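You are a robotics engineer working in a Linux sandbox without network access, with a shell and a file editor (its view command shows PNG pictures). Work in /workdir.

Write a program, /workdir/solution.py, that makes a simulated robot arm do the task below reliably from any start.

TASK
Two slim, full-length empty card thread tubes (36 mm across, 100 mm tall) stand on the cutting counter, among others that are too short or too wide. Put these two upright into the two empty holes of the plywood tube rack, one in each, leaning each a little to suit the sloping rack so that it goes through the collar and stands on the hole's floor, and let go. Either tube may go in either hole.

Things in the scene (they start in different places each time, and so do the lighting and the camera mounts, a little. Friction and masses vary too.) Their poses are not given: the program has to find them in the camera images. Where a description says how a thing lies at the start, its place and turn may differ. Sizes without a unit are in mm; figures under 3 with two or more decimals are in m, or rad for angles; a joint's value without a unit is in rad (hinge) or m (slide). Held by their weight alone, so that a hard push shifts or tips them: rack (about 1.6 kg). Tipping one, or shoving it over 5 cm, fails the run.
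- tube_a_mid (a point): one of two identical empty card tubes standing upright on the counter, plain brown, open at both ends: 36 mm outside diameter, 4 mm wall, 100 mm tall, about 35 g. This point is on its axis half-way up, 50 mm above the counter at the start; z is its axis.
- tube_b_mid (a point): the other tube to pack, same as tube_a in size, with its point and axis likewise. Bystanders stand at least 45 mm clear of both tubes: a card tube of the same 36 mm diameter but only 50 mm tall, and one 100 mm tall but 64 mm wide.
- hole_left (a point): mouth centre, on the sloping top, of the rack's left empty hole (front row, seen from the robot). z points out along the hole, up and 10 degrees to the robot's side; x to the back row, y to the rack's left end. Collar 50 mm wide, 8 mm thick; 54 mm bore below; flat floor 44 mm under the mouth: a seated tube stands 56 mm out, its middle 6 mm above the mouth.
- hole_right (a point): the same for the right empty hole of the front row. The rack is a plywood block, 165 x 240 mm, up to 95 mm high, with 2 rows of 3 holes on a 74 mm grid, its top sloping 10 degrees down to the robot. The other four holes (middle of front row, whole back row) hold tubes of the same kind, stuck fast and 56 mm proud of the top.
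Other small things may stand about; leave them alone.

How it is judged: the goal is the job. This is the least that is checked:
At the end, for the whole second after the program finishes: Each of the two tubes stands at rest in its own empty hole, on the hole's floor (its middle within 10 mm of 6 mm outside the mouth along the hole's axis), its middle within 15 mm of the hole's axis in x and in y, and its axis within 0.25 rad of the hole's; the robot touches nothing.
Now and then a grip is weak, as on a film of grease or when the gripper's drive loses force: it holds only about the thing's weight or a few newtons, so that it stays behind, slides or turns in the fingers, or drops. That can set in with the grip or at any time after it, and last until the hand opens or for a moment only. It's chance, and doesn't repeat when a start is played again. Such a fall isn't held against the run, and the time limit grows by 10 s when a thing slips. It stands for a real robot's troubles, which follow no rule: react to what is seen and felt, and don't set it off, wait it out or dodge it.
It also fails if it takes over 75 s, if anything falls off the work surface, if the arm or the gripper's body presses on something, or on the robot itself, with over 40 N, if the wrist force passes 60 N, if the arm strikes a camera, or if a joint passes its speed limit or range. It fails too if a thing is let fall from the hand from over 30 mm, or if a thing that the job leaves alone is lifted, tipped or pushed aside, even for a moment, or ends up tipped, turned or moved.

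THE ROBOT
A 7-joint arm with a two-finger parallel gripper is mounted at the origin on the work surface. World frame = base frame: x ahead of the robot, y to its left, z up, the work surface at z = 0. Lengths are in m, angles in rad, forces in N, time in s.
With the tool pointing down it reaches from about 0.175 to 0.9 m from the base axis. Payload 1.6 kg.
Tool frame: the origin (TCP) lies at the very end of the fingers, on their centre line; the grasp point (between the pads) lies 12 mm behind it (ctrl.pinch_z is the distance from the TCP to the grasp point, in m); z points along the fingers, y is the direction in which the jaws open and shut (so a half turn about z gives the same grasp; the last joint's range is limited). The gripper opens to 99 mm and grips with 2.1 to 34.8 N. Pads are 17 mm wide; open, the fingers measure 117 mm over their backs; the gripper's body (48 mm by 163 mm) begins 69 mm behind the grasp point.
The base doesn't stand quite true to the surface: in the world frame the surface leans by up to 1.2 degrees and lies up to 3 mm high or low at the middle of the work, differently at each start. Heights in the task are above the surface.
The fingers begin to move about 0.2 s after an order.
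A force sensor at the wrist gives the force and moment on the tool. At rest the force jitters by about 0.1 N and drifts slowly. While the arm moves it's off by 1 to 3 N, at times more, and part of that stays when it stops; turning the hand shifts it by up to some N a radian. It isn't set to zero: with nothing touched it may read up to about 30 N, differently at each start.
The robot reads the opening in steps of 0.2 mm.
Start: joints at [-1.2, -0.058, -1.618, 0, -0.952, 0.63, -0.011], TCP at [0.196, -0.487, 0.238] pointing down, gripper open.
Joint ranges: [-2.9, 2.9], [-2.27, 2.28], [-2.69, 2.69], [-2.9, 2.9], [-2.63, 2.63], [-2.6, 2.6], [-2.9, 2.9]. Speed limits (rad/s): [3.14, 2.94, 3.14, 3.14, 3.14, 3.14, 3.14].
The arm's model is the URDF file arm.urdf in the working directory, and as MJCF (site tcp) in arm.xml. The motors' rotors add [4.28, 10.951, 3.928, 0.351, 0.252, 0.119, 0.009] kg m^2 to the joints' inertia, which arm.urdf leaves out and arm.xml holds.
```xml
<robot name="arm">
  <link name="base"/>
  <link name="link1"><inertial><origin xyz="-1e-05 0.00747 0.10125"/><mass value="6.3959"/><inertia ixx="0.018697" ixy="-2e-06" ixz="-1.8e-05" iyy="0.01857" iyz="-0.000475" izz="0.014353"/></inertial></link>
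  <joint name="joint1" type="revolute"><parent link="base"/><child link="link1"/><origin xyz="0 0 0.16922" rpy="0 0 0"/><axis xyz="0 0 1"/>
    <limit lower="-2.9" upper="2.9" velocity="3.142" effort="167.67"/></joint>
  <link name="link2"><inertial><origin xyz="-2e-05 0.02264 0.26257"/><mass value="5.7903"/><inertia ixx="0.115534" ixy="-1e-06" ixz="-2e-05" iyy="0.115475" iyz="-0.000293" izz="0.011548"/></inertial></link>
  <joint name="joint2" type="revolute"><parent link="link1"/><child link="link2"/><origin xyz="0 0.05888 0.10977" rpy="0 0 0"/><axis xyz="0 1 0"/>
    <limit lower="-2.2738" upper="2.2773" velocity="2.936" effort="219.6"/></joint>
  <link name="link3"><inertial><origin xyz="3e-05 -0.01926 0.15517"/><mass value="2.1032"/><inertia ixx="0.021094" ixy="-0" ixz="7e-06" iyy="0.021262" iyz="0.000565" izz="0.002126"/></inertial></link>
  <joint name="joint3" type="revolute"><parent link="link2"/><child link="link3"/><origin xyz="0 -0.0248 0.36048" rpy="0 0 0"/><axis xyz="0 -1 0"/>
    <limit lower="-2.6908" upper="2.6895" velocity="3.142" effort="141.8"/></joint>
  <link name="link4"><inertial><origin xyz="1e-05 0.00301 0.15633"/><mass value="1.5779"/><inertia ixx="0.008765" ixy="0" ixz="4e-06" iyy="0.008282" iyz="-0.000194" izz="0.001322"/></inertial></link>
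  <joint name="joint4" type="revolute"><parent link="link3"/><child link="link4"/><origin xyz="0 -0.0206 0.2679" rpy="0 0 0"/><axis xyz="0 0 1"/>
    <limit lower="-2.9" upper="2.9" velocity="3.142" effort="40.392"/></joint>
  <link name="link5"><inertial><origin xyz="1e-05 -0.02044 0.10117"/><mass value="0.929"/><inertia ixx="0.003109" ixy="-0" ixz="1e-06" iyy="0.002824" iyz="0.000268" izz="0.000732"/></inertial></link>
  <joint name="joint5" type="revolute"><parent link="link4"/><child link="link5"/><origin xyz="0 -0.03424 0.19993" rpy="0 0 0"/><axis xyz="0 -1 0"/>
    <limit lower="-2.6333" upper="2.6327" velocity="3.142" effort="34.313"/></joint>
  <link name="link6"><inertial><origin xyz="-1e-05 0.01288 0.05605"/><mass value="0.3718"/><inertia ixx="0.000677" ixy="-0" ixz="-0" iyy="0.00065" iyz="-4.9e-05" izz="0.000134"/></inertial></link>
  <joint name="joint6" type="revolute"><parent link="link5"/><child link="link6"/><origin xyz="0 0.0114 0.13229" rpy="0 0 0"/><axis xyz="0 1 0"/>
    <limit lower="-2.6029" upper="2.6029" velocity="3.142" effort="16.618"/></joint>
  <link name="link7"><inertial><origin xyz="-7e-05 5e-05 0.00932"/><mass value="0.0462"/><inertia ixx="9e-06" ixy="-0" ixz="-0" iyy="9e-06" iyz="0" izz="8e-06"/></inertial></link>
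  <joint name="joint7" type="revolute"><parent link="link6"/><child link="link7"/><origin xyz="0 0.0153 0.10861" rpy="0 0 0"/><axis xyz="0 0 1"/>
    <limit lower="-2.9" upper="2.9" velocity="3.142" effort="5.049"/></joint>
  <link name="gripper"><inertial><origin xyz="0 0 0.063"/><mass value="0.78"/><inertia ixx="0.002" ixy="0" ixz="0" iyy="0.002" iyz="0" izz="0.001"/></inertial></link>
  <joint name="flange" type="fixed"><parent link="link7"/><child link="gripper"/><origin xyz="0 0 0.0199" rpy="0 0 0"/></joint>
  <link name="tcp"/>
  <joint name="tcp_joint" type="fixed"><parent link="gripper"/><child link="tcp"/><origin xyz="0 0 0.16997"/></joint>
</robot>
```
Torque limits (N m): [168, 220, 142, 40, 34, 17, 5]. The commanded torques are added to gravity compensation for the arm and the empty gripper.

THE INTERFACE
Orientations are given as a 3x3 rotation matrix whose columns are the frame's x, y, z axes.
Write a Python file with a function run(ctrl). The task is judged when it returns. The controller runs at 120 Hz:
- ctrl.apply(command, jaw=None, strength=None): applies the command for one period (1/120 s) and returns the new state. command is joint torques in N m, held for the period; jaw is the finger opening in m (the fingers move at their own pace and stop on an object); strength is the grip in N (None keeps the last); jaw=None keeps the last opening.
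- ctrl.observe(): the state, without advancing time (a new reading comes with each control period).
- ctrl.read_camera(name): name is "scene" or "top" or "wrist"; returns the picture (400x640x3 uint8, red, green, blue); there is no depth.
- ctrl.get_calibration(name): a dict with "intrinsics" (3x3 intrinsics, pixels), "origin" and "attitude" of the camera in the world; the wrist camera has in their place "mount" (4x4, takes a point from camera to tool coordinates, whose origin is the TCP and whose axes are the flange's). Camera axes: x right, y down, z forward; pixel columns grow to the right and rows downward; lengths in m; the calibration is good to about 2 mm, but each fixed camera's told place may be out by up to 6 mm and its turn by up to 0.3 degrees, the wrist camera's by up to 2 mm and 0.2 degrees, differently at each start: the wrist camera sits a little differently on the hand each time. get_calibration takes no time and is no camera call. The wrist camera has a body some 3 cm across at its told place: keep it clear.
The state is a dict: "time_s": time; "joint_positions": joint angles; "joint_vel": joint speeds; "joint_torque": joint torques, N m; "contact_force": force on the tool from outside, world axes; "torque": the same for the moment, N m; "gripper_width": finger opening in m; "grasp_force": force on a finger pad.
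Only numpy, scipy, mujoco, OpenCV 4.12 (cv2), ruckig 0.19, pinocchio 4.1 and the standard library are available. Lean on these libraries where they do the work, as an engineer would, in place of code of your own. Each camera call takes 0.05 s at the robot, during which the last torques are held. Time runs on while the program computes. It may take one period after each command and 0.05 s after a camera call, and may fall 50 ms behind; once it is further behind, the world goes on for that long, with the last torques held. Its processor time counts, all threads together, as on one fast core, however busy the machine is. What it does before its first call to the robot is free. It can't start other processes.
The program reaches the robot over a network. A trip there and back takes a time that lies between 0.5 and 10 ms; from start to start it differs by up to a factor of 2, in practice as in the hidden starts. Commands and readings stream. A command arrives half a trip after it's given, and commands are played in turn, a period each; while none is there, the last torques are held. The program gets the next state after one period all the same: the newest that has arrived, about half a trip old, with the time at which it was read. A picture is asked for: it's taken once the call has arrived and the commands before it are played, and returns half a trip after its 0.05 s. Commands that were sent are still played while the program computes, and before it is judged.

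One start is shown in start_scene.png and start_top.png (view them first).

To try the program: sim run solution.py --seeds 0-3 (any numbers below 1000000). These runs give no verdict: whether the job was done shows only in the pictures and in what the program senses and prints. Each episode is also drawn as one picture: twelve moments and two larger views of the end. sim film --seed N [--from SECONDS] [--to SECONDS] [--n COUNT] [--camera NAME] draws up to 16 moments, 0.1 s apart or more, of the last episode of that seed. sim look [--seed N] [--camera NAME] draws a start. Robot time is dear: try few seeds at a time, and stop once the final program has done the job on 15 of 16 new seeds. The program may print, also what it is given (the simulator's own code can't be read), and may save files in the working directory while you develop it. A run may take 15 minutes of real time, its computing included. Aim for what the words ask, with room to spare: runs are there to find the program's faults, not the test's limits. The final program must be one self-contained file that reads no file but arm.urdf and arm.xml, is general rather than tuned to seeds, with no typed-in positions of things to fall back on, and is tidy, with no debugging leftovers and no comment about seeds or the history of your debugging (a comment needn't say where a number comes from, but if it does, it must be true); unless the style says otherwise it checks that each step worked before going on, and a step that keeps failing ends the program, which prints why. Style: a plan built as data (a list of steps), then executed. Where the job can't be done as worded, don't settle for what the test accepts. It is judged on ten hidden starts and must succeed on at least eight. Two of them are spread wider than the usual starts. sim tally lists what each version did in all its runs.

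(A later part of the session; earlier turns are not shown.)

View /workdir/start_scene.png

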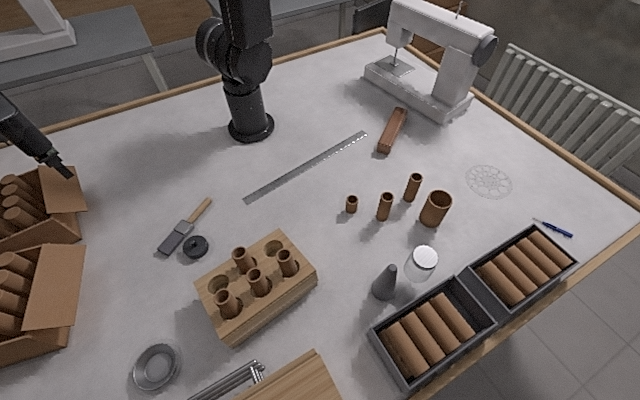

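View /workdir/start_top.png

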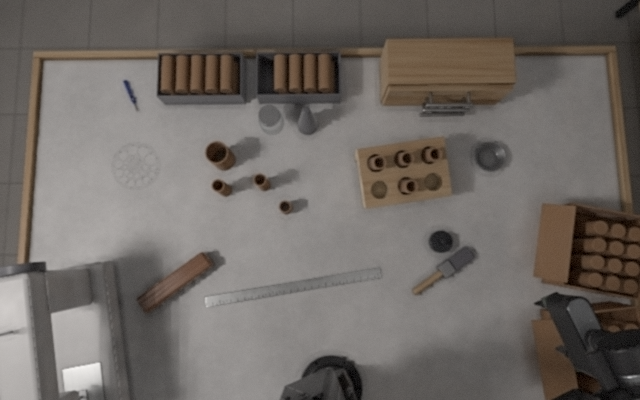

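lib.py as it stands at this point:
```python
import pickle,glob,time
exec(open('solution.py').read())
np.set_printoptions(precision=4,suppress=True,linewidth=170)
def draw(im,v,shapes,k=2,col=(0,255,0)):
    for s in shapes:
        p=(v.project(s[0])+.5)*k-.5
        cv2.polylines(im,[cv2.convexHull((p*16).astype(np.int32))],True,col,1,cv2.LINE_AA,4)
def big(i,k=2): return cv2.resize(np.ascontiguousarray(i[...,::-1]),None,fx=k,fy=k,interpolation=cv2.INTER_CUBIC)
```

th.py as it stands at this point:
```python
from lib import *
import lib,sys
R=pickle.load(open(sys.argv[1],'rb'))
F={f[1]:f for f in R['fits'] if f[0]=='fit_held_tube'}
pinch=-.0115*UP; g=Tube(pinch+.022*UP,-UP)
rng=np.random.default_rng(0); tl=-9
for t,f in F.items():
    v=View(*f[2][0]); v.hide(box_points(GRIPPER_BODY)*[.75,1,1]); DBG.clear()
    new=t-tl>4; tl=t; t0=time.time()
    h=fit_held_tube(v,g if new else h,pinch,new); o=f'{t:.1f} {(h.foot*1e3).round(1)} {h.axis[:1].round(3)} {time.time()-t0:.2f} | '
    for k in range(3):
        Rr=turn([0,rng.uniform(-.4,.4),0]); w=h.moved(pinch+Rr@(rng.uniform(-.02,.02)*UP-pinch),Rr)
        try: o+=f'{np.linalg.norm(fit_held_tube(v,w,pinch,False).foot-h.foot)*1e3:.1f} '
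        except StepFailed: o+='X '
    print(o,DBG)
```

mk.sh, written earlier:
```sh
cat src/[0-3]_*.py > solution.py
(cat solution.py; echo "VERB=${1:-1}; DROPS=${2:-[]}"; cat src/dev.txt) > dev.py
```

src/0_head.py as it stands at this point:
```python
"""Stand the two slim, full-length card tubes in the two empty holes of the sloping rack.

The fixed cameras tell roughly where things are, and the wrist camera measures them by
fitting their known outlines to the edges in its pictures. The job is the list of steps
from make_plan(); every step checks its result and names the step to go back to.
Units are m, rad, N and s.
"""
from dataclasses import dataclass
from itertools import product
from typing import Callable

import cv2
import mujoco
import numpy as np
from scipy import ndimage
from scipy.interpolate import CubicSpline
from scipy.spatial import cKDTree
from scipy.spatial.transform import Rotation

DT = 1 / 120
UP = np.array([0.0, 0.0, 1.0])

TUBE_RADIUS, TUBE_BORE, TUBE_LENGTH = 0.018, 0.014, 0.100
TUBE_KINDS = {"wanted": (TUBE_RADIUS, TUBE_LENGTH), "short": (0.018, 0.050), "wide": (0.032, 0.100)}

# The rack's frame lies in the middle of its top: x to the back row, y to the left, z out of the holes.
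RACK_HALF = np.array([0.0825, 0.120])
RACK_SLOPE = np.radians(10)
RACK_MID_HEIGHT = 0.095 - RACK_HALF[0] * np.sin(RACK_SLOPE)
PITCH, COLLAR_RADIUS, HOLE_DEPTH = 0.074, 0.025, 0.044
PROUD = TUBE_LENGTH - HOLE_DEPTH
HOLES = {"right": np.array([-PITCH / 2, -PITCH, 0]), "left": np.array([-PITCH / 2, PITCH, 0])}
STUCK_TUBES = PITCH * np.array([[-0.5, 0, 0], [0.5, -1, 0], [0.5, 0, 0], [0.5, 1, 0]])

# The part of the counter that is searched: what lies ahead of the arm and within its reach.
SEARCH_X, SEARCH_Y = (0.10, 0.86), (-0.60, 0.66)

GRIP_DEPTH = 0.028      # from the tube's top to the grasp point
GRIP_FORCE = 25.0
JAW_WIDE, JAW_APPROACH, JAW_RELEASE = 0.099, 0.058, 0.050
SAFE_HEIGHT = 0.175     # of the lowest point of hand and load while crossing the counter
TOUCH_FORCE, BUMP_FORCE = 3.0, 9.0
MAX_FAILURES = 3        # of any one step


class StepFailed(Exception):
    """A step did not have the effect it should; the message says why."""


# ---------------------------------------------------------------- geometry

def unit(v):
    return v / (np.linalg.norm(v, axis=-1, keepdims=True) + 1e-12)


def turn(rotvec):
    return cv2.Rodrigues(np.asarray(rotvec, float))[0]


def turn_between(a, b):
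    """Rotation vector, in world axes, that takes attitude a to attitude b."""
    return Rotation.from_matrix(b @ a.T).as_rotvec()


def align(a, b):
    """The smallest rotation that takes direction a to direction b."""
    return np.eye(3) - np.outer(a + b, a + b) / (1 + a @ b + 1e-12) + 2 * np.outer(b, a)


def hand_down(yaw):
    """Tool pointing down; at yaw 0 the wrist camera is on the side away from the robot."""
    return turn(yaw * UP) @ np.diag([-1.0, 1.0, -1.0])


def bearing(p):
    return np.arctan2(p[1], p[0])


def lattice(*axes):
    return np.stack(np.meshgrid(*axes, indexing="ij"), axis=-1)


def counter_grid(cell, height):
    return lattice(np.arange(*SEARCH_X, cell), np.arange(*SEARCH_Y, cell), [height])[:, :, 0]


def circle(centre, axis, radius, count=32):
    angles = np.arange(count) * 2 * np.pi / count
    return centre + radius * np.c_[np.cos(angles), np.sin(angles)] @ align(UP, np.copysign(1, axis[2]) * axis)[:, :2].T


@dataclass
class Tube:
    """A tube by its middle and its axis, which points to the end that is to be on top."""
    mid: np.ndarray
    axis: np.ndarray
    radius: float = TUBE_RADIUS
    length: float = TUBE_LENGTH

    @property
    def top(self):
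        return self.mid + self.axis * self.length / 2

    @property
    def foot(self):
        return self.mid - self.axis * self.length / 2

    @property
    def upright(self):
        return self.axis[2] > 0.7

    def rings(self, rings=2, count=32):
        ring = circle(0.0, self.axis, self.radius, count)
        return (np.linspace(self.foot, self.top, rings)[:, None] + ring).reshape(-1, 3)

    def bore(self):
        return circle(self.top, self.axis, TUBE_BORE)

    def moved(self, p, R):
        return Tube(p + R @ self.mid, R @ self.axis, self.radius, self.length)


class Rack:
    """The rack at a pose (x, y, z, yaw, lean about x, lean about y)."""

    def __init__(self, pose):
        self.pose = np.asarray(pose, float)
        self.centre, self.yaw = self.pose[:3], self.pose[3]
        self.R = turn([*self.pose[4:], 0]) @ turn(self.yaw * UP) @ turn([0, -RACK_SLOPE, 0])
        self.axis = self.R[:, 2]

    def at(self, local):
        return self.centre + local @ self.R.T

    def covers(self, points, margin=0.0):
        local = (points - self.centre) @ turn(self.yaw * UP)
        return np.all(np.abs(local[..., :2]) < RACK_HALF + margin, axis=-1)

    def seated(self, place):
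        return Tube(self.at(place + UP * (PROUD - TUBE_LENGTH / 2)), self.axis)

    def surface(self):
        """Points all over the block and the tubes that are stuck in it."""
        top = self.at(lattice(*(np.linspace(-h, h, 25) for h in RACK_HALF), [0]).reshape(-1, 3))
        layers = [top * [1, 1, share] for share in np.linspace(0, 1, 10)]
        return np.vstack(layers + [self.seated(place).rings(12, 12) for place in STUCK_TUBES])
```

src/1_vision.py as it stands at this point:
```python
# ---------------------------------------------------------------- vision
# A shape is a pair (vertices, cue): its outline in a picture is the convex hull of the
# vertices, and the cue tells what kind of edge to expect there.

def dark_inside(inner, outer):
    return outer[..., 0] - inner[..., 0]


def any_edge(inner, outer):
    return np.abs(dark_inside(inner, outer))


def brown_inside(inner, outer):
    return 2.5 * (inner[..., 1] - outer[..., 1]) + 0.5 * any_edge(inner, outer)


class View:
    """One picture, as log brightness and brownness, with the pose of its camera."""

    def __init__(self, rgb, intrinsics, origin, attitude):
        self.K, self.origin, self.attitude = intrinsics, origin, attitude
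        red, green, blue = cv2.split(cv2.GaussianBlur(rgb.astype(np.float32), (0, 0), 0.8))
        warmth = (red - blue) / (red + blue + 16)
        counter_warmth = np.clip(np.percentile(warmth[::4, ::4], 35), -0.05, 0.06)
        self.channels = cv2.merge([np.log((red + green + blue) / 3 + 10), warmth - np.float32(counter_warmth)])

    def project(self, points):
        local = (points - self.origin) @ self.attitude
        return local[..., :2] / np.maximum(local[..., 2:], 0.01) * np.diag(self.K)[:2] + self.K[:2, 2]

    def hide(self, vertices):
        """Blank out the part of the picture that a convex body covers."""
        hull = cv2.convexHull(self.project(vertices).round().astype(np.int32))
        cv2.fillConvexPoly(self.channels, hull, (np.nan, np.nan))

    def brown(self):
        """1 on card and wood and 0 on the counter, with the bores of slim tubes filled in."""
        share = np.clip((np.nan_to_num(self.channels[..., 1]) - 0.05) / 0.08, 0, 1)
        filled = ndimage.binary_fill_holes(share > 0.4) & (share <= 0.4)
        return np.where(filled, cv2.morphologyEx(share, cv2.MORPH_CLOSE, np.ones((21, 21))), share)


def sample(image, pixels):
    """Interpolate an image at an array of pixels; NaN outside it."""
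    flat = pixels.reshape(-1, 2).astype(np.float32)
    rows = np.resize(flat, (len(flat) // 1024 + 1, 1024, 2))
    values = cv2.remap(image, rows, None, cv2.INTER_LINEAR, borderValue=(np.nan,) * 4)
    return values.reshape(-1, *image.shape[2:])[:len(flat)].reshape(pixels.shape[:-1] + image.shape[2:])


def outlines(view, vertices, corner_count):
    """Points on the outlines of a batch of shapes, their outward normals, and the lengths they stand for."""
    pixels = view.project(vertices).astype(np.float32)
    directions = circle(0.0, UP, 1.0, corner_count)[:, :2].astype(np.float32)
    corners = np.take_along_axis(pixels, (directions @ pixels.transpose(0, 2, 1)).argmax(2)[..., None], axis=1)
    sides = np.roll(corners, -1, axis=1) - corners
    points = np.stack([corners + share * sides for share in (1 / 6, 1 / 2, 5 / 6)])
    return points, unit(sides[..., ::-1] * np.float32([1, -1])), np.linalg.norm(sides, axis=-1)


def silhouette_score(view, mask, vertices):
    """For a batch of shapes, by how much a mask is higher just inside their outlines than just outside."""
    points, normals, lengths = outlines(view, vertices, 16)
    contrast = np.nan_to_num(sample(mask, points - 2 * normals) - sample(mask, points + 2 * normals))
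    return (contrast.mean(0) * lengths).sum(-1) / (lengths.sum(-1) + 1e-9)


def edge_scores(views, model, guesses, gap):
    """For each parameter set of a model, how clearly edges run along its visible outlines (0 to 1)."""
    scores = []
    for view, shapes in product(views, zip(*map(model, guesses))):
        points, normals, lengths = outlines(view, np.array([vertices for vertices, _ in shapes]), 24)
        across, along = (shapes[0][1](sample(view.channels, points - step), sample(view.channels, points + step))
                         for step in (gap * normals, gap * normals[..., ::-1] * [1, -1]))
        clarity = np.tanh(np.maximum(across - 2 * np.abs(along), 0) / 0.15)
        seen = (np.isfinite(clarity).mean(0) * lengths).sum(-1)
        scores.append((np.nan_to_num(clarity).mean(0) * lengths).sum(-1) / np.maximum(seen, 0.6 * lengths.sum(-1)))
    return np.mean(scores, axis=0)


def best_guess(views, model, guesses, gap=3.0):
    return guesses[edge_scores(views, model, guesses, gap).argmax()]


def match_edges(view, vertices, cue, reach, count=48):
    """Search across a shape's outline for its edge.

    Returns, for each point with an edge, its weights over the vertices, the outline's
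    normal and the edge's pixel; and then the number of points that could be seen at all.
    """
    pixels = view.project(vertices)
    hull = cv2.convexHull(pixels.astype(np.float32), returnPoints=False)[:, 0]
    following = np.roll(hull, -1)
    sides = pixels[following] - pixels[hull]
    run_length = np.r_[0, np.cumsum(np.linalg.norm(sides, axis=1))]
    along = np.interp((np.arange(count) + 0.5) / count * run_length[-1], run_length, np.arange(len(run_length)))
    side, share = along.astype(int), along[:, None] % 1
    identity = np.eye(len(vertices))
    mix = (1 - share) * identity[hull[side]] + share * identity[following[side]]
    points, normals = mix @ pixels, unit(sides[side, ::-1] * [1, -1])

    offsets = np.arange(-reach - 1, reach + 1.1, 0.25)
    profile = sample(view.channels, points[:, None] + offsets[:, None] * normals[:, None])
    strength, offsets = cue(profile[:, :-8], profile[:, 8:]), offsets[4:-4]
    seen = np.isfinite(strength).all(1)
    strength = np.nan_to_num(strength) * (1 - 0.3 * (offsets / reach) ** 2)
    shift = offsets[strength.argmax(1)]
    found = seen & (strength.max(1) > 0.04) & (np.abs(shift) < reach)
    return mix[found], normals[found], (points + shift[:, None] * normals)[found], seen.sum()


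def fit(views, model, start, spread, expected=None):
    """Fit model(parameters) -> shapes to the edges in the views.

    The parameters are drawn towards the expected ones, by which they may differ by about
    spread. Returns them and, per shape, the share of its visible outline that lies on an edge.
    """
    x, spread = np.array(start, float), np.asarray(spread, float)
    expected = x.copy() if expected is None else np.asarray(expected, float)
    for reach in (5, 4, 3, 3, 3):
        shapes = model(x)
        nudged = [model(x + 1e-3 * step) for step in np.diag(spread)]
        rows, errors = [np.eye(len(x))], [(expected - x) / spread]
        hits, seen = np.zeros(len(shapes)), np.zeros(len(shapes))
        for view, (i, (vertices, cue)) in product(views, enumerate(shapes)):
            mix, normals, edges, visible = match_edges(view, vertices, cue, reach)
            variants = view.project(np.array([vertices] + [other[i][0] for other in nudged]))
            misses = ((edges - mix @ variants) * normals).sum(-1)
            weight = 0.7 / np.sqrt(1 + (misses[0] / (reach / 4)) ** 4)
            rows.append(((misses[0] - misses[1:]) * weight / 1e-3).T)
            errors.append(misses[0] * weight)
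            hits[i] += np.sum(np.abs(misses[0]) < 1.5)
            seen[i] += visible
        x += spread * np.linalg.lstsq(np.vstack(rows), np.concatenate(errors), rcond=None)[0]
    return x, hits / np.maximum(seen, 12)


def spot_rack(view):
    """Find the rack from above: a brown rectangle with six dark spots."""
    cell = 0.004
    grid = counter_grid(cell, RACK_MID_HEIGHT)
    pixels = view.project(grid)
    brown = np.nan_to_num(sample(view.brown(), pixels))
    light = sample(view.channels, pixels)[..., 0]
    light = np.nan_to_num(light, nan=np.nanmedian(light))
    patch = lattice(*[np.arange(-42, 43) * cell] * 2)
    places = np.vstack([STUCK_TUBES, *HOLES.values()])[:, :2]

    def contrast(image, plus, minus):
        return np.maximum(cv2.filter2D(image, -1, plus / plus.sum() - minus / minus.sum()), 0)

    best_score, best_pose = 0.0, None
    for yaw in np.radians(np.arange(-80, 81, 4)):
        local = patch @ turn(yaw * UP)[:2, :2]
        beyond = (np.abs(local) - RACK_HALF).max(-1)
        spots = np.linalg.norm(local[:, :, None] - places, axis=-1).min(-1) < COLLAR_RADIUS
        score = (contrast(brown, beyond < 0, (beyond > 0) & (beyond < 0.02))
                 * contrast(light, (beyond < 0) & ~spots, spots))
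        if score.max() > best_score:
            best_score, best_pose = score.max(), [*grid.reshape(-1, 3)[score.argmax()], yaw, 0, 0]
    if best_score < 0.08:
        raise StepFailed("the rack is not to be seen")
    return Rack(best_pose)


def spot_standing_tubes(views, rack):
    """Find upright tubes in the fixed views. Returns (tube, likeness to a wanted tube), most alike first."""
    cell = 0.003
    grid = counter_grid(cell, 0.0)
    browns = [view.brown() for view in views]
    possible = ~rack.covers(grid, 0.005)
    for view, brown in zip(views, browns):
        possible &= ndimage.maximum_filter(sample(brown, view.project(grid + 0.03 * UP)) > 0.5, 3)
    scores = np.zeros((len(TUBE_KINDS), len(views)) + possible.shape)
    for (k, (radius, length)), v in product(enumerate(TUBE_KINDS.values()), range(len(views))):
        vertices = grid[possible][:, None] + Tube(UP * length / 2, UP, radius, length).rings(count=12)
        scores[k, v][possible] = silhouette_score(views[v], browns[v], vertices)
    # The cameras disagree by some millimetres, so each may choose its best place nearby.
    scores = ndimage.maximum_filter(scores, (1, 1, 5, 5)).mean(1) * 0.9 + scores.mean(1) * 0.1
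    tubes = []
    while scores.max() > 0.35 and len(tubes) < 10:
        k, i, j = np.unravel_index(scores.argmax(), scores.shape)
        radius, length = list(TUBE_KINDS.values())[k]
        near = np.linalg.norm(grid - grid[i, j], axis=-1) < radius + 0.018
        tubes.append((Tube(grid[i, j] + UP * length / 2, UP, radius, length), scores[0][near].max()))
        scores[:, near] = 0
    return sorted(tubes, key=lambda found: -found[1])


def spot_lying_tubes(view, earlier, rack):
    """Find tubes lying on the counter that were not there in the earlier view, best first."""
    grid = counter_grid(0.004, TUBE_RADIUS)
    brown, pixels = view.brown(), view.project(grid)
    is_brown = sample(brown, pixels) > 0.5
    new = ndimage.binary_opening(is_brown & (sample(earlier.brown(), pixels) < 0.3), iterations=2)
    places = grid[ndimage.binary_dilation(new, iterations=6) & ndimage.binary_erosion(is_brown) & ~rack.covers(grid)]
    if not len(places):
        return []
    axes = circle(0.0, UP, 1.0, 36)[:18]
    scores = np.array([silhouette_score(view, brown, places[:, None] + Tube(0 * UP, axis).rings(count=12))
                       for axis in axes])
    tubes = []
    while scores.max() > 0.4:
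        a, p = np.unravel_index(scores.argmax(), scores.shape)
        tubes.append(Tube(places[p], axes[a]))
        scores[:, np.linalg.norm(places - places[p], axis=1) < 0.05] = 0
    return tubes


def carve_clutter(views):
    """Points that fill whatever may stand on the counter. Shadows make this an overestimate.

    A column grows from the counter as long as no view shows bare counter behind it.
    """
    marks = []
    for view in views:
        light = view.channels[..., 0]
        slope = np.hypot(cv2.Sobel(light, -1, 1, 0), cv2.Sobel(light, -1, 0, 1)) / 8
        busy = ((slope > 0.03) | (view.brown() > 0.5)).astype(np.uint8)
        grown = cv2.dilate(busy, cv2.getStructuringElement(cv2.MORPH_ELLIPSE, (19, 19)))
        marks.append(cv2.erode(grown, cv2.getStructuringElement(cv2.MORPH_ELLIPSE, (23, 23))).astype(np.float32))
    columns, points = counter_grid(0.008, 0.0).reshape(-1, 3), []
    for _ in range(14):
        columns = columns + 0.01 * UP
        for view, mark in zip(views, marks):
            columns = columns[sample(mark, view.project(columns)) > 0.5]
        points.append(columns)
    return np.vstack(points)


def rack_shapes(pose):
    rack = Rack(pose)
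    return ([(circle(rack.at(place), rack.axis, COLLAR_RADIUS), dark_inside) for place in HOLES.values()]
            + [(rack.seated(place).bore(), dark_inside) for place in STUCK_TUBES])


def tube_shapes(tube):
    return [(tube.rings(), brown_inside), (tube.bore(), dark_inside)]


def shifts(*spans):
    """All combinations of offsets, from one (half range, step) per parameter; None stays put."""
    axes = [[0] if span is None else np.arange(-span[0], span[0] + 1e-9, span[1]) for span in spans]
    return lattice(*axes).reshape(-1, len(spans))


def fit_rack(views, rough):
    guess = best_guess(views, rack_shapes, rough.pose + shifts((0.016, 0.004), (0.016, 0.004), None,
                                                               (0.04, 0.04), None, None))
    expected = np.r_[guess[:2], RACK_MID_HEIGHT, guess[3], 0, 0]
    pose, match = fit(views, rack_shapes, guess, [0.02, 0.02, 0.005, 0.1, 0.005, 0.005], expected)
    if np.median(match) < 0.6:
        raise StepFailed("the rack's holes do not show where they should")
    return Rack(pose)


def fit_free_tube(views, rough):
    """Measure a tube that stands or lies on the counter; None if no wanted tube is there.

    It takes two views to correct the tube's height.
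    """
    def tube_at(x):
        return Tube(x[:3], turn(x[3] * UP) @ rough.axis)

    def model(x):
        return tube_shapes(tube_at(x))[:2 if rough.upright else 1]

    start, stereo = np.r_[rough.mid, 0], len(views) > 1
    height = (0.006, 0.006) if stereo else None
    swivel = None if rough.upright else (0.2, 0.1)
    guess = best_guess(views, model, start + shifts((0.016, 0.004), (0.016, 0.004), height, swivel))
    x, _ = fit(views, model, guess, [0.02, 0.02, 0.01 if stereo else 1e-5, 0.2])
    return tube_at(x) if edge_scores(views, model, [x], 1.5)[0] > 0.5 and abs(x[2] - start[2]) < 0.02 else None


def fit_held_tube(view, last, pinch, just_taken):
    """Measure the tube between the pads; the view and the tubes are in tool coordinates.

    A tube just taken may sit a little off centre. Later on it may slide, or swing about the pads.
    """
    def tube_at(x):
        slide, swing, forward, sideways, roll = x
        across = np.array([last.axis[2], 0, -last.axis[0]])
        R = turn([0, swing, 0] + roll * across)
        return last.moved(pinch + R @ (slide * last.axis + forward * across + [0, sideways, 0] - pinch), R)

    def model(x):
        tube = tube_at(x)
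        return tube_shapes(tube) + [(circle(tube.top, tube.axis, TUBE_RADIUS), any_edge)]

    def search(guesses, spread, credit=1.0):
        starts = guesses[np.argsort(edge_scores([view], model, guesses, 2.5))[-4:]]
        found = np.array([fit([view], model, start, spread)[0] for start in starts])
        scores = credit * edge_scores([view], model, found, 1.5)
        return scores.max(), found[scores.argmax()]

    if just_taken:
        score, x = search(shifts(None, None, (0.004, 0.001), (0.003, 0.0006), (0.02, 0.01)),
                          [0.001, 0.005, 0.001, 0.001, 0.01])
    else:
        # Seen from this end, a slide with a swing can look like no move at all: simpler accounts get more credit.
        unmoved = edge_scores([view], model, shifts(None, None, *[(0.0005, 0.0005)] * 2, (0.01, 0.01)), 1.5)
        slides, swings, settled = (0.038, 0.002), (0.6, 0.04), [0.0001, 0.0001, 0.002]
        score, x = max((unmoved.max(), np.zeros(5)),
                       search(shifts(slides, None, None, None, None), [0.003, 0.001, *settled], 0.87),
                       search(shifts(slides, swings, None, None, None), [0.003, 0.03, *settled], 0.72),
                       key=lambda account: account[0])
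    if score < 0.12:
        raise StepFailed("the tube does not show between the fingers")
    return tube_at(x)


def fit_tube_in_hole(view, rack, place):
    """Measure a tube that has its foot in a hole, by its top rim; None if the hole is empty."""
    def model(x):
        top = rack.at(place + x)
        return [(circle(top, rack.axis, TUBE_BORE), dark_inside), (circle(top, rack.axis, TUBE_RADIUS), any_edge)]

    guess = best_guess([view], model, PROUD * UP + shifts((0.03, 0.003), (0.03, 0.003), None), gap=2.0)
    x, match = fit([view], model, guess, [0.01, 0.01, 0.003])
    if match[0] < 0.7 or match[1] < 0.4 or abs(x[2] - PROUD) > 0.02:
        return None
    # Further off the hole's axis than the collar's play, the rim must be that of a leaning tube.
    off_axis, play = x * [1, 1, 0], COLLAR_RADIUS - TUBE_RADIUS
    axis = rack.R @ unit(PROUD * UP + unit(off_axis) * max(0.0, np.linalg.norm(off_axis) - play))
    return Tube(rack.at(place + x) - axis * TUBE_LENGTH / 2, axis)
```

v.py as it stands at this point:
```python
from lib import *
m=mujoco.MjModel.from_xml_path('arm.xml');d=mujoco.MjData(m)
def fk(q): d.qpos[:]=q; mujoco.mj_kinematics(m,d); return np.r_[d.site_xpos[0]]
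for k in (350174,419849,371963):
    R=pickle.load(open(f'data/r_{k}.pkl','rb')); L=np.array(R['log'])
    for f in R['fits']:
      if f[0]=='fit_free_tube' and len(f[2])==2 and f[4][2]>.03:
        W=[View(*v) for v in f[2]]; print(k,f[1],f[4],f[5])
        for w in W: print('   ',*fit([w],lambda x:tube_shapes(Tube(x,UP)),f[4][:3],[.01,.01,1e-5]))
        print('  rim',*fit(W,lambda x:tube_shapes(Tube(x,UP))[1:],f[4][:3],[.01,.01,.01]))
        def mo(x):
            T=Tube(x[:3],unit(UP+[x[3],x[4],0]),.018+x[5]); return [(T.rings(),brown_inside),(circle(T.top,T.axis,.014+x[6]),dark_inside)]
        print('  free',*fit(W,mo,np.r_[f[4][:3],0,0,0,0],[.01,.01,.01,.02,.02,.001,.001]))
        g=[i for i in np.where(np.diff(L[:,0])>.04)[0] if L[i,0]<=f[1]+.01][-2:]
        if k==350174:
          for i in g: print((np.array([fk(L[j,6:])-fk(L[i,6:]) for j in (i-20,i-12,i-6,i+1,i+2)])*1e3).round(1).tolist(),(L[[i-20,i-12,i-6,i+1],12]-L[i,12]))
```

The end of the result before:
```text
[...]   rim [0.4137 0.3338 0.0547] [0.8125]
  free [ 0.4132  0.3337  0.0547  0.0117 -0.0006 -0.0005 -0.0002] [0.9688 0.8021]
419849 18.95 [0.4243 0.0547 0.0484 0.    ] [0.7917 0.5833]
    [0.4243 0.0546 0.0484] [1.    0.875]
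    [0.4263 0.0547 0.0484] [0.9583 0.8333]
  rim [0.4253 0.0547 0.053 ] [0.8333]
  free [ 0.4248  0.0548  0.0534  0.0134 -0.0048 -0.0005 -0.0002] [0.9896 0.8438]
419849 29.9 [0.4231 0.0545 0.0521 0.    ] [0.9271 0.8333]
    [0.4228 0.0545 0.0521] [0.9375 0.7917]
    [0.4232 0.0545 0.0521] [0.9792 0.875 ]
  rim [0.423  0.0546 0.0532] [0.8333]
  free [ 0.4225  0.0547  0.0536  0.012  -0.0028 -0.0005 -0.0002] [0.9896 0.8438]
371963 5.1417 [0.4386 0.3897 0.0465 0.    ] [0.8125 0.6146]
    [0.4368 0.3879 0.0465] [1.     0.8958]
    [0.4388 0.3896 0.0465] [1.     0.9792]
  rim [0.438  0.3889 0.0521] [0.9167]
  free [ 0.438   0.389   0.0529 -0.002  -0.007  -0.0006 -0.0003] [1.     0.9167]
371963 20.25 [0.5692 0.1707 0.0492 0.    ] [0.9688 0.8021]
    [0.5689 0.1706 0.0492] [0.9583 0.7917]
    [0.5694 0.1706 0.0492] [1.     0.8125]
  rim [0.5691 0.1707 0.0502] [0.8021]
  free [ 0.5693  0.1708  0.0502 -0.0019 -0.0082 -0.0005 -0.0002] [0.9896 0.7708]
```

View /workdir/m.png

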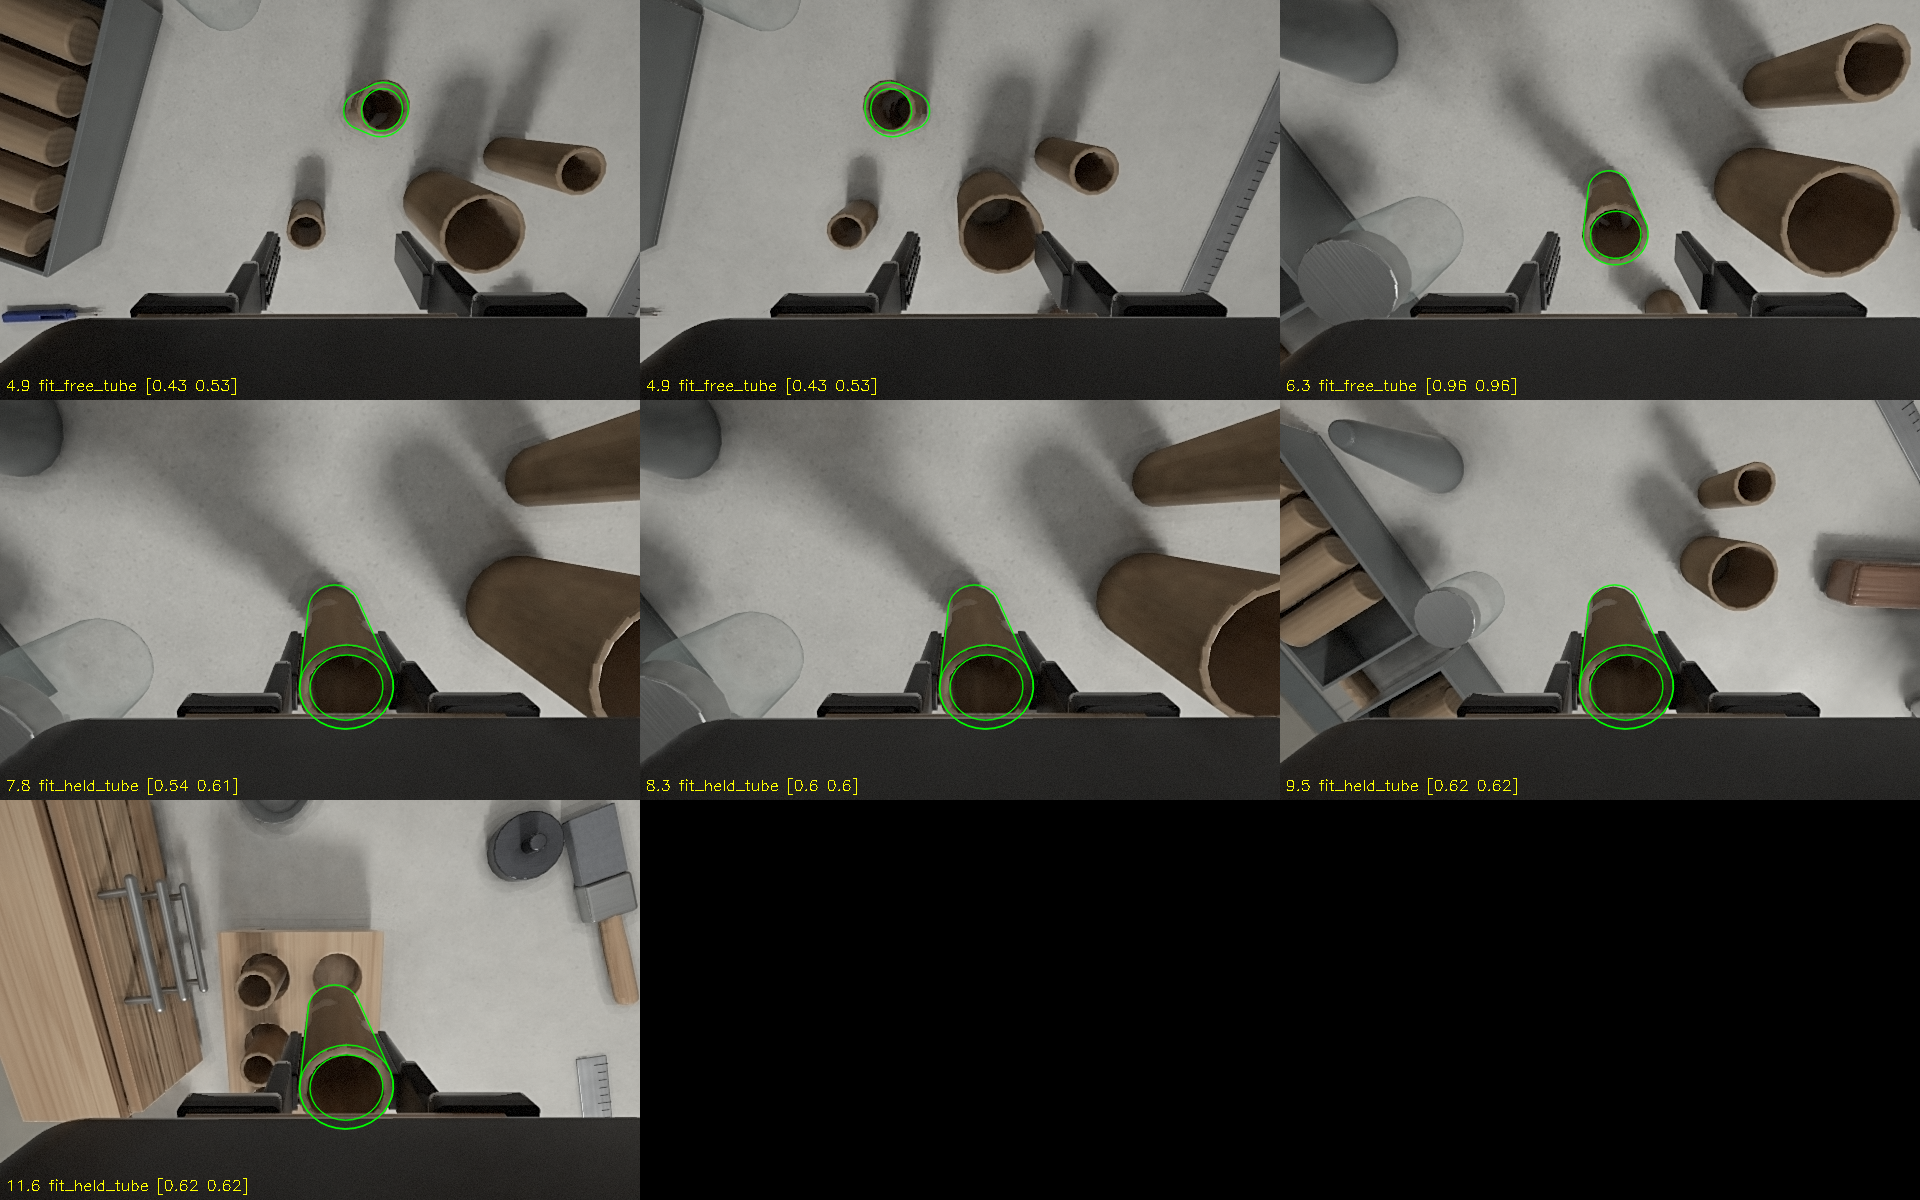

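```bash
cd /workdir; python3 - <<'E'
s=open('src/0_head.py').read()
s=s.replace("TUBE_RADIUS, TUBE_BORE, TUBE_LENGTH = 0.018, 0.014, 0.100","TUBE_RADIUS, TUBE_BORE, TUBE_LENGTH = 0.0175, 0.0138, 0.100    # mean radii: the card is slightly faceted").replace('"short": (0.018,','"short": (TUBE_RADIUS,')
s=s.replace("JAW_WIDE, JAW_APPROACH, JAW_RELEASE = 0.099, 0.058, 0.050","JAW_WIDE, JAW_APPROACH, JAW_NARROW = 0.099, 0.058, 0.048")
s=s.replace("for h in RACK_HALF), [0])","for h in RACK_HALF), [0])").replace("np.linspace(-h, h, 25)","np.linspace(-h, h, 40)").replace("np.linspace(0, 1, 10)]","np.linspace(0, 1, 14)]")
open('src/0_head.py','w').write(s)

s=open('src/1_vision.py').read()
a=s.index('    def brown(self)'); b=s.index('def sample')
s=s[:a]+'''    def brown(self):
        """1 on card and wood, 0 on the counter. Judged by the colour nearby, which haze on a lens can pale."""
        warmth = cv2.morphologyEx(self.channels[..., 1], cv2.MORPH_CLOSE, disc(5))
        return np.clip((warmth / np.clip(cv2.dilate(warmth, disc(11)), 0.07, 0.22) - 0.35) / 0.3, 0, 1)


def disc(pixels):
    return cv2.getStructuringElement(cv2.MORPH_ELLIPSE, (pixels, pixels))


'''+s[b:]
s=s.replace('''        grown = cv2.dilate(busy, cv2.getStructuringElement(cv2.MORPH_ELLIPSE, (19, 19)))
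        marks.append(cv2.erode(grown, cv2.getStructuringElement(cv2.MORPH_ELLIPSE, (23, 23))).astype(np.float32))''','''        marks.append(cv2.erode(cv2.dilate(busy, disc(19)), disc(23)).astype(np.float32))''')
s=s.replace("for reach in (5, 4, 3, 3, 3):","for reach in (5, 5, 4, 4, 3, 3, 3):").replace("(reach / 4)) ** 4)","(reach / 3)) ** 2)")
s=s.replace("scores.max() > 0.35 and len(tubes) < 10","scores.max() > 0.35 and len(tubes) < 14")
s=s.replace("(0.006, 0.006) if stereo","(0.008, 0.004) if stereo")
s=s.replace('''    if score < 0.12:
        raise StepFailed("the tube does not show between the fingers")
    return tube_at(x)
''','''    return tube_at(x) if score > 0.18 else last
''')
a=s.index('def fit_tube_in_hole')
s=s[:a].rstrip()+'''


def rim_shapes(tube):
    return [(tube.bore(), dark_inside), (circle(tube.top, tube.axis, TUBE_RADIUS), any_edge)]


def hole_change(view, empty_view, rack, place):
    """How much a hole's mouth differs in brightness from a like view of it when it was empty."""
    points = np.vstack([circle(rack.at(place), rack.axis, radius) for radius in np.arange(0.004, 0.03, 0.003)])
    now, then = (sample(each.channels, each.project(points))[:, 0] for each in (view, empty_view))
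    return np.nanstd(now - then)


def is_seated(view, rack, place):
    """Whether a tube's rim shows where it must be if the tube stands straight on the hole's floor."""
    def model(x):
        return rim_shapes(rack.seated(place + x))

    guess = best_guess([view], model, shifts((0.012, 0.002), (0.012, 0.002), None), gap=2.0)
    x, match = fit([view], model, guess, [0.01, 0.01, 0.005])
    return match[0] > 0.55 and np.linalg.norm(x[:2]) < 0.012 and abs(x[2]) < 0.008


def fit_leaning_tube(views, rack, place):
    """Measure a tube that has its foot in a hole but leans; None if none is found."""
    def tube_at(x):
        axis = rack.R @ unit(np.r_[x[:2], PROUD + x[2]] - np.r_[x[3:], 0])
        return Tube(rack.at(place + x[:3] + PROUD * UP) - axis * TUBE_LENGTH / 2, axis)

    def rim(x):
        return rim_shapes(tube_at(x))

    def model(x):
        return rim(x) + [(tube_at(x).rings(), any_edge)]

    # The parameters are the rim's offset from its seated place, and where the axis crosses the mouth.
    guesses = shifts((0.069, 0.003), (0.069, 0.003), (0.024, 0.008), None, None)
    reach = np.linalg.norm(guesses[:, :3] + PROUD * UP, axis=1)
    apart = np.linalg.norm((place + guesses[:, None, :3] - STUCK_TUBES)[..., :2], axis=-1).min(1)
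    guesses = guesses[(reach > 0.05) & (reach < 0.095) & (apart > 0.02)]
    starts = guesses[np.argsort(edge_scores(views, rim, guesses, 2.5))[-6:]]
    found = [fit(views, model, start, [0.01, 0.01, 0.01, 0.001, 0.001])[0] for start in starts]
    scores = edge_scores(views, rim, found, 1.5)
    return tube_at(found[scores.argmax()]) if scores.max() > 0.45 else None


'''
s=s.replace("        return tube_shapes(tube) + [(circle(tube.top, tube.axis, TUBE_RADIUS), any_edge)]","        return [(tube.rings(), brown_inside)] + rim_shapes(tube)")
open('src/1_vision.py','w').write(s)
E
sh mk.sh; cat > v.py <<'E'
from lib import *
import lib
_f=lib.fit; last=[]
def f2(v,mo,*a):
    x,m=_f(v,mo,*a);last[:]=[x,m.round(2),edge_scores(v,mo,[x],1.5).round(2)];return x,m
lib.fit=f2
def WV(v,j):
    w=View(*v)
    for b in hand_boxes(j): w.hide(box_points(b)*[.75,1,1])
    return w
for fn in sorted(glob.glob('data/r_*.pkl')):
    F=pickle.load(open(fn,'rb'))['fits']; E=None
    V=[View(*v) for v in F[0][2]]; r=spot_rack(V[0]); T=spot_standing_tubes(V,r)
    print(fn,[(t.mid[:2].round(2).tolist(),t.radius,t.length,round(float(l),2)) for t,l in T[:4]])
    for f in F:
      if f[0]=='fit_free_tube' and len(f[2])==2 and f[4][2]>.03 and f[1]<22:
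        W=[WV(v,.058) for v in f[2]]; o=[]
        for d in ([0,0,0],[.005,.002,0],[-.007,.006,0]): fit_free_tube(W,Tube(np.r_[f[4][:2],.05]+d,UP)); o.append(last[0][2])
        print('    z',np.array(o),*last[1:])
      if f[0]=='rack_shapes':
        W=[WV(v,.099) for v in f[2]]; r=fit_rack(W,r); print('    rack',*last); E=E or W
        for w,e,p in zip(W,E,HOLES.values()): print('       ',round(hole_change(w,e,r,p),3),is_seated(w,r,p),*last)
        if '392219' in fn and 15<f[1]<20:
            t0=time.time(); t=fit_leaning_tube(W[:1],r,HOLES['right']); print(t,last,time.time()-t0)
            im=big(f[2][0][0],3); draw(im,W[0],tube_shapes(t),3); cv2.imwrite('m.png',im[:700,500:1300])
      if f[0]=='fit_tube_in_hole' and f[5][0]>.7:
        w=WV(f[2][0],.099); p=min(HOLES.values(),key=lambda p:np.linalg.norm(r.at(p)-f[3][0].mean(0))); print('    seat',is_seated(w,r,p),*last)
E
python3 v.py; sed -i 's/DBG.clear()//; s/,DBG)/)/' th.py;  python3 th.py data/old1.pkl | awk 'NR%2'
```

View /workdir/m.png

```text
data/r_350174.pkl [([0.6, 0.25], 0.0175, 0.1, 0.91), ([0.45, 0.23], 0.0175, 0.1, 0.89), ([0.61, 0.37], 0.0175, 0.05, 0.48), ([0.5, 0.3], 0.032, 0.1, 0.47)]
    rack [ 0.6277 -0.2082  0.0773 -0.1106  0.0141 -0.006 ] [0.98 0.97 0.97 0.9  0.96 0.83] [0.72]
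        0.0 False [0.0121 0.0103 0.0087] [0.38 0.6 ] [0.4]
        0.0 False [ 0.0118 -0.0072  0.003 ] [0.27 0.56] [0.39]
    z [0.0551 0.055  0.055 ] [0.93 0.89] [0.81]
    seat True [-0.0001  0.0001 -0.0026] [0.75 0.48] [0.62]
    z [0.0537 0.0537 0.0537] [0.96 0.84] [0.78]
    rack [ 0.6275 -0.2083  0.0775 -0.1109  0.012  -0.0054] [0.79 0.98 0.96 0.9  0.97 0.9 ] [0.69]
        0.478 True [ 0.0003  0.0001 -0.0012] [0.83 0.6 ] [0.61]
        0.034 False [ 0.0108 -0.0077  0.0023] [0.27 0.58] [0.4]
    seat True [ 0.0003  0.0001 -0.0012] [0.83 0.6 ] [0.61]
    seat True [-0.0002  0.0011 -0.0004] [0.94 0.62] [0.84]
data/r_364495.pkl [([0.53, 0.11], 0.0175, 0.1, 0.92), ([0.54, 0.24], 0.0175, 0.1, 0.88), ([0.61, 0.35], 0.0175, 0.05, 0.5), ([0.44, 0.29], 0.032, 0.1, 0.44)]
    rack [ 0.5798 -0.0998  0.0769  0.032   0.0055 -0.0142] [0.98 0.93 0.85 0.69 0.92 0.93] [0.72]
        0.0 False [0.0136 0.0044 0.0022] [0.33 0.48] [0.35]
        0.0 False [ 0.0089 -0.0089  0.006 ] [0.35 0.46] [0.33]
    z [0.0482 0.0479 0.0479] [0.93 0.77] [0.77]
    seat True [-0.0003 -0.0003  0.0001] [1.   0.83] [0.8]
    z [0.0487 0.0484 0.0484] [0.92 0.8 ] [0.81]
    seat True [-0.0014  0.0008 -0.0009] [0.98 0.81] [0.85]
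data/r_371963.pkl [([0.44, 0.39], 0.0175, 0.1, 0.95), ([0.57, 0.17], 0.0175, 0.1, 0.94), ([0.62, 0.36], 0.0175, 0.05, 0.51), ([0.44, 0.11], 0.032, 0.1, 0.49)]
    rack [ 0.6265 -0.1687  0.0752 -0.1661  0.012  -0.0032] [0.94 0.94 0.91 0.62 0.97 0.86] [0.69]
        0.0 False [0.0139 0.0101 0.0098] [0.38 0.65] [0.39]
        0.0 False [ 0.015  -0.0062  0.014 ] [0.35 0.6 ] [0.47]
    z [0.0526 0.0526 0.0526] [1.   0.92] [0.89]
    seat True [-0.0002 -0.0011  0.0001] [1.  0.9] [0.82]
    z [0.0502 0.0502 0.0502] [1.   0.79] [0.83]
    seat True [-0.0009  0.0005  0.0004] [1.   0.58] [0.71]
data/r_375367.pkl [([0.6, 0.19], 0.0175, 0.1, 0.98), ([0.43, 0.18], 0.0175, 0.1, 0.95), ([0.49, 0.32], 0.0175, 0.05, 0.55), ([0.36, 0.41], 0.0175, 0.05, 0.51)]
    rack [ 0.5536 -0.0733  0.0745  0.1193  0.0133  0.0001] [0.65 0.81 0.76 0.75 0.89 0.88] [0.67]
        0.0 False [0.0138 0.0082 0.0126] [0.31 0.73] [0.5]
        0.0 False [ 0.0084 -0.0011 -0.0009] [0.19 0.67] [0.35]
    z [0.0503 0.0503 0.0503] [1.   0.95] [0.83]
    seat True [ 0.0001 -0.     -0.0014] [1.   0.81] [0.76]
    z [0.0501 0.05   0.05  ] [0.96 0.96] [0.85]
    seat True [0.0024 0.0008 0.0004] [0.9  0.54] [0.65]
data/r_380790.pkl [([0.55, 0.11], 0.0175, 0.1, 0.91), ([0.4, 0.34], 0.0175, 0.05, 0.84), ([0.35, 0.39], 0.0175, 0.05, 0.54), ([0.6, 0.2], 0.0175, 0.05, 0.5)]
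    rack [ 0.4804 -0.0474  0.0799 -0.1667 -0.0005  0.0072] [0.98 0.99 0.92 0.69 0.91 0.81] [0.68]
        0.0 False [0.0123 0.0029 0.0023] [0.33 0.5 ] [0.31]
        0.0 False [ 0.0067 -0.0095  0.0021] [0.19 0.46] [0.3]
    z [0.049  0.0491 0.0491] [0.98 0.78] [0.81]
    seat True [ 0.0006 -0.0005  0.0008] [1.   0.83] [0.8]
    z [0.0499 0.0499 0.0499] [0.99 0.83] [0.82]
    seat True [ 0.001   0.0005 -0.0004] [1.   0.88] [0.83]
data/r_385706.pkl [([0.66, 0.09], 0.0175, 0.1, 0.93), ([0.54, 0.17], 0.0175, 0.1, 0.92), ([0.48, 0.26], 0.0175, 0.05, 0.52), ([0.61, 0.34], 0.032, 0.1, 0.5)]
    rack [ 0.6481 -0.1028  0.0756  0.179  -0.0028  0.0107] [0.9  0.88 0.72 0.94 0.95 0.81] [0.66]
        0.0 False [0.0073 0.0111 0.0024] [0.17 0.77] [0.33]
        0.0 False [ 0.0098 -0.0012  0.0032] [0.1  0.67] [0.33]
    z [0.0469 0.0468 0.0468] [0.95 0.89] [0.79]
    rack [ 0.6481 -0.1027  0.0756  0.1789 -0.0032  0.0101] [0.9  0.85 0.71 0.98 0.95 0.8 ] [0.66]
        0.052 False [ 0.0088  0.0097 -0.0003] [0.23 0.69] [0.33]
        0.048 False [ 0.0108 -0.0034  0.0025] [0.21 0.69] [0.32]
    rack [ 0.648  -0.1027  0.0757  0.1795 -0.0033  0.0102] [0.92 0.85 0.72 0.96 0.95 0.82] [0.66]
        0.051 False [ 0.0087  0.0097 -0.0002] [0.23 0.69] [0.33]
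        0.047 False [ 0.0108 -0.0033  0.0023] [0.21 0.65] [0.33]
    seat True [0.0002 0.0014 0.001 ] [1.   0.62] [0.68]
    seat True [-0.0035  0.0042  0.0009] [0.94 0.6 ] [0.69]
data/r_392219.pkl [([0.57, 0.38], 0.0175, 0.1, 0.91), ([0.5, 0.43], 0.0175, 0.1, 0.91), ([0.59, 0.19], 0.0175, 0.05, 0.52), ([0.47, 0.15], 0.032, 0.1, 0.49)]
    rack [ 0.5933 -0.1866  0.0781  0.1107 -0.0029  0.0069] [0.77 0.9  0.85 0.75 0.94 0.94] [0.65]
        0.0 False [0.0142 0.0083 0.0128] [0.21 0.79] [0.36]
        0.0 False [ 0.0128 -0.0079  0.0057] [0.23 0.62] [0.35]
    z [0.0461 0.046  0.046 ] [0.98 0.96] [0.81]
    rack [ 0.5932 -0.1866  0.0783  0.1097 -0.0043  0.0068] [0.62 0.96 0.8  0.77 0.93 0.88] [0.63]
        0.237 False [0.0112 0.0027 0.0053] [0.21 0.48] [0.22]
        0.042 False [ 0.0128 -0.0086  0.0146] [0.23 0.67] [0.38]
Tube(mid=array([ 0.5665, -0.2469,  0.0979]), axis=array([0.0869, 0.5726, 0.8152]), radius=0.0175, length=0.1) [array([ 0.0218,  0.0447,  0.0077, -0.0013, -0.0007]), array([1.  , 0.98, 0.77]), array([0.8])] 0.9131195545196533
    z [0.0455 0.0455 0.0455] [0.96 0.91] [0.77]
    rack [ 0.5932 -0.1866  0.0782  0.109  -0.0047  0.0074] [0.52 0.95 0.77 0.75 0.92 0.86] [0.63]
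        0.221 False [0.0111 0.0026 0.0057] [0.06 0.62] [0.21]
        0.043 False [ 0.0135 -0.0084  0.0188] [0.38 0.75] [0.45]
data/r_405591.pkl [([0.5, 0.19], 0.0175, 0.1, 0.92), ([0.57, 0.24], 0.0175, 0.1, 0.8), ([0.64, 0.17], 0.032, 0.1, 0.47), ([0.51, 0.32], 0.0175, 0.05, 0.47)]
    rack [ 0.485  -0.2729  0.0788 -0.017   0.0016  0.0039] [0.94 1.   0.84 0.69 0.91 0.86] [0.7]
        0.0 False [0.0125 0.0037 0.005 ] [0.33 0.62] [0.39]
        0.0 False [ 0.0115 -0.0037  0.004 ] [0.1  0.56] [0.37]
    z [0.0485 0.0485 0.0485] [0.98 0.76] [0.82]
    rack [ 0.4849 -0.273   0.0789 -0.0182 -0.0001  0.0044] [0.88 1.   0.9  0.73 0.93 0.91] [0.68]
        0.585 True [-0.0036 -0.0039 -0.0045] [0.79 0.44] [0.66]
        0.045 False [ 0.0139 -0.0082  0.0233] [0.31 0.98] [0.58]
    seat True [-0.0036 -0.0039 -0.0045] [0.79 0.44] [0.66]
    z [0.048 0.048 0.048] [0.99 0.74] [0.83]
    seat True [ 0.     -0.0003  0.    ] [0.94 0.54] [0.7]
data/r_419849.pkl [([0.42, 0.05], 0.0175, 0.1, 0.99), ([0.41, 0.33], 0.0175, 0.1, 0.86), ([0.59, 0.34], 0.0175, 0.05, 0.54), ([0.84, -0.01], 0.0175, 0.1, 0.46)]
    rack [ 0.4786 -0.1593  0.082   0.1951  0.005   0.0095] [0.9  1.   0.96 0.81 0.93 0.78] [0.7]
        0.0 False [ 0.0058  0.0073 -0.0044] [0.17 0.69] [0.37]
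        0.0 False [ 0.0118 -0.0043  0.0057] [0.17 0.65] [0.31]
    z [0.0548 0.0548 0.0548] [0.96 0.8 ] [0.8]
    seat True [0.0003 0.0002 0.001 ] [0.77 0.73] [0.65]
    z [0.0533 0.0533 0.0533] [0.98 0.83] [0.89]
    rack [ 0.4786 -0.1593  0.0821  0.1947  0.0041  0.0096] [0.75 1.   0.95 0.79 0.9  0.77] [0.67]
        0.518 True [0.0002 0.0002 0.0006] [0.83 0.71] [0.66]
        0.03 False [ 0.0118 -0.0043  0.0071] [0.25 0.56] [0.34]
    seat True [0.0002 0.0002 0.0006] [0.83 0.71] [0.66]
    seat True [ 0.0004 -0.0001 -0.0004] [0.98 0.58] [0.78]
7.0 [-0.8  1.  60.1] [0.001] 0.10 | 11.7 0.4 0.2 
8.7 [-0.8  1.  60.1] [0.001] 0.24 | 0.4 0.3 0.1 
10.8 [-0.8  1.  60.1] [0.001] 0.24 | 1.4 1.2 1.9 
13.2 [-0.8  1.  60.1] [0.001] 0.23 | 1.1 6.8 8.1 
15.1 [-0.8  1.  60.1] [0.001] 0.24 | 1.6 2.3 2.4 
17.6 [-0.8  1.  60.1] [0.001] 0.24 | 7.6 3.5 2.7 
32.8 [ 3.   1.1 59.7] [-0.005] 0.24 | 4.4 0.2 1.5 
44.9 [ 3.2  1.  59.8] [-0.005] 0.23 | 6.3 1.6 1.5 
47.6 [ 3.2  1.  59.8] [-0.005] 0.23 | 1.6 4.9 1.5 
51.0 [ 3.2  1.  59.8] [-0.005] 0.23 | 1.7 0.6 0.4 
57.9 [-0.6  0.6 60.1] [0.001] 0.23 | 0.1 0.1 0.3 
60.0 [-0.6  0.6 60.1] [0.001] 0.23 | 0.6 0.7 0.6 
61.8 [-0.6  0.6 60.1] [0.001] 0.23 | 1.4 0.9 0.8 
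64.0 [-0.6  0.6 60.1] [0.001] 0.23 | 0.9 4.7 9.4 
65.7 [-0.6  0.6 60.1] [0.001] 0.23 | 0.4 0.5 0.4 
67.4 [-0.6  0.6 60.1] [0.001] 0.23 | 0.4 0.1 1.0
```

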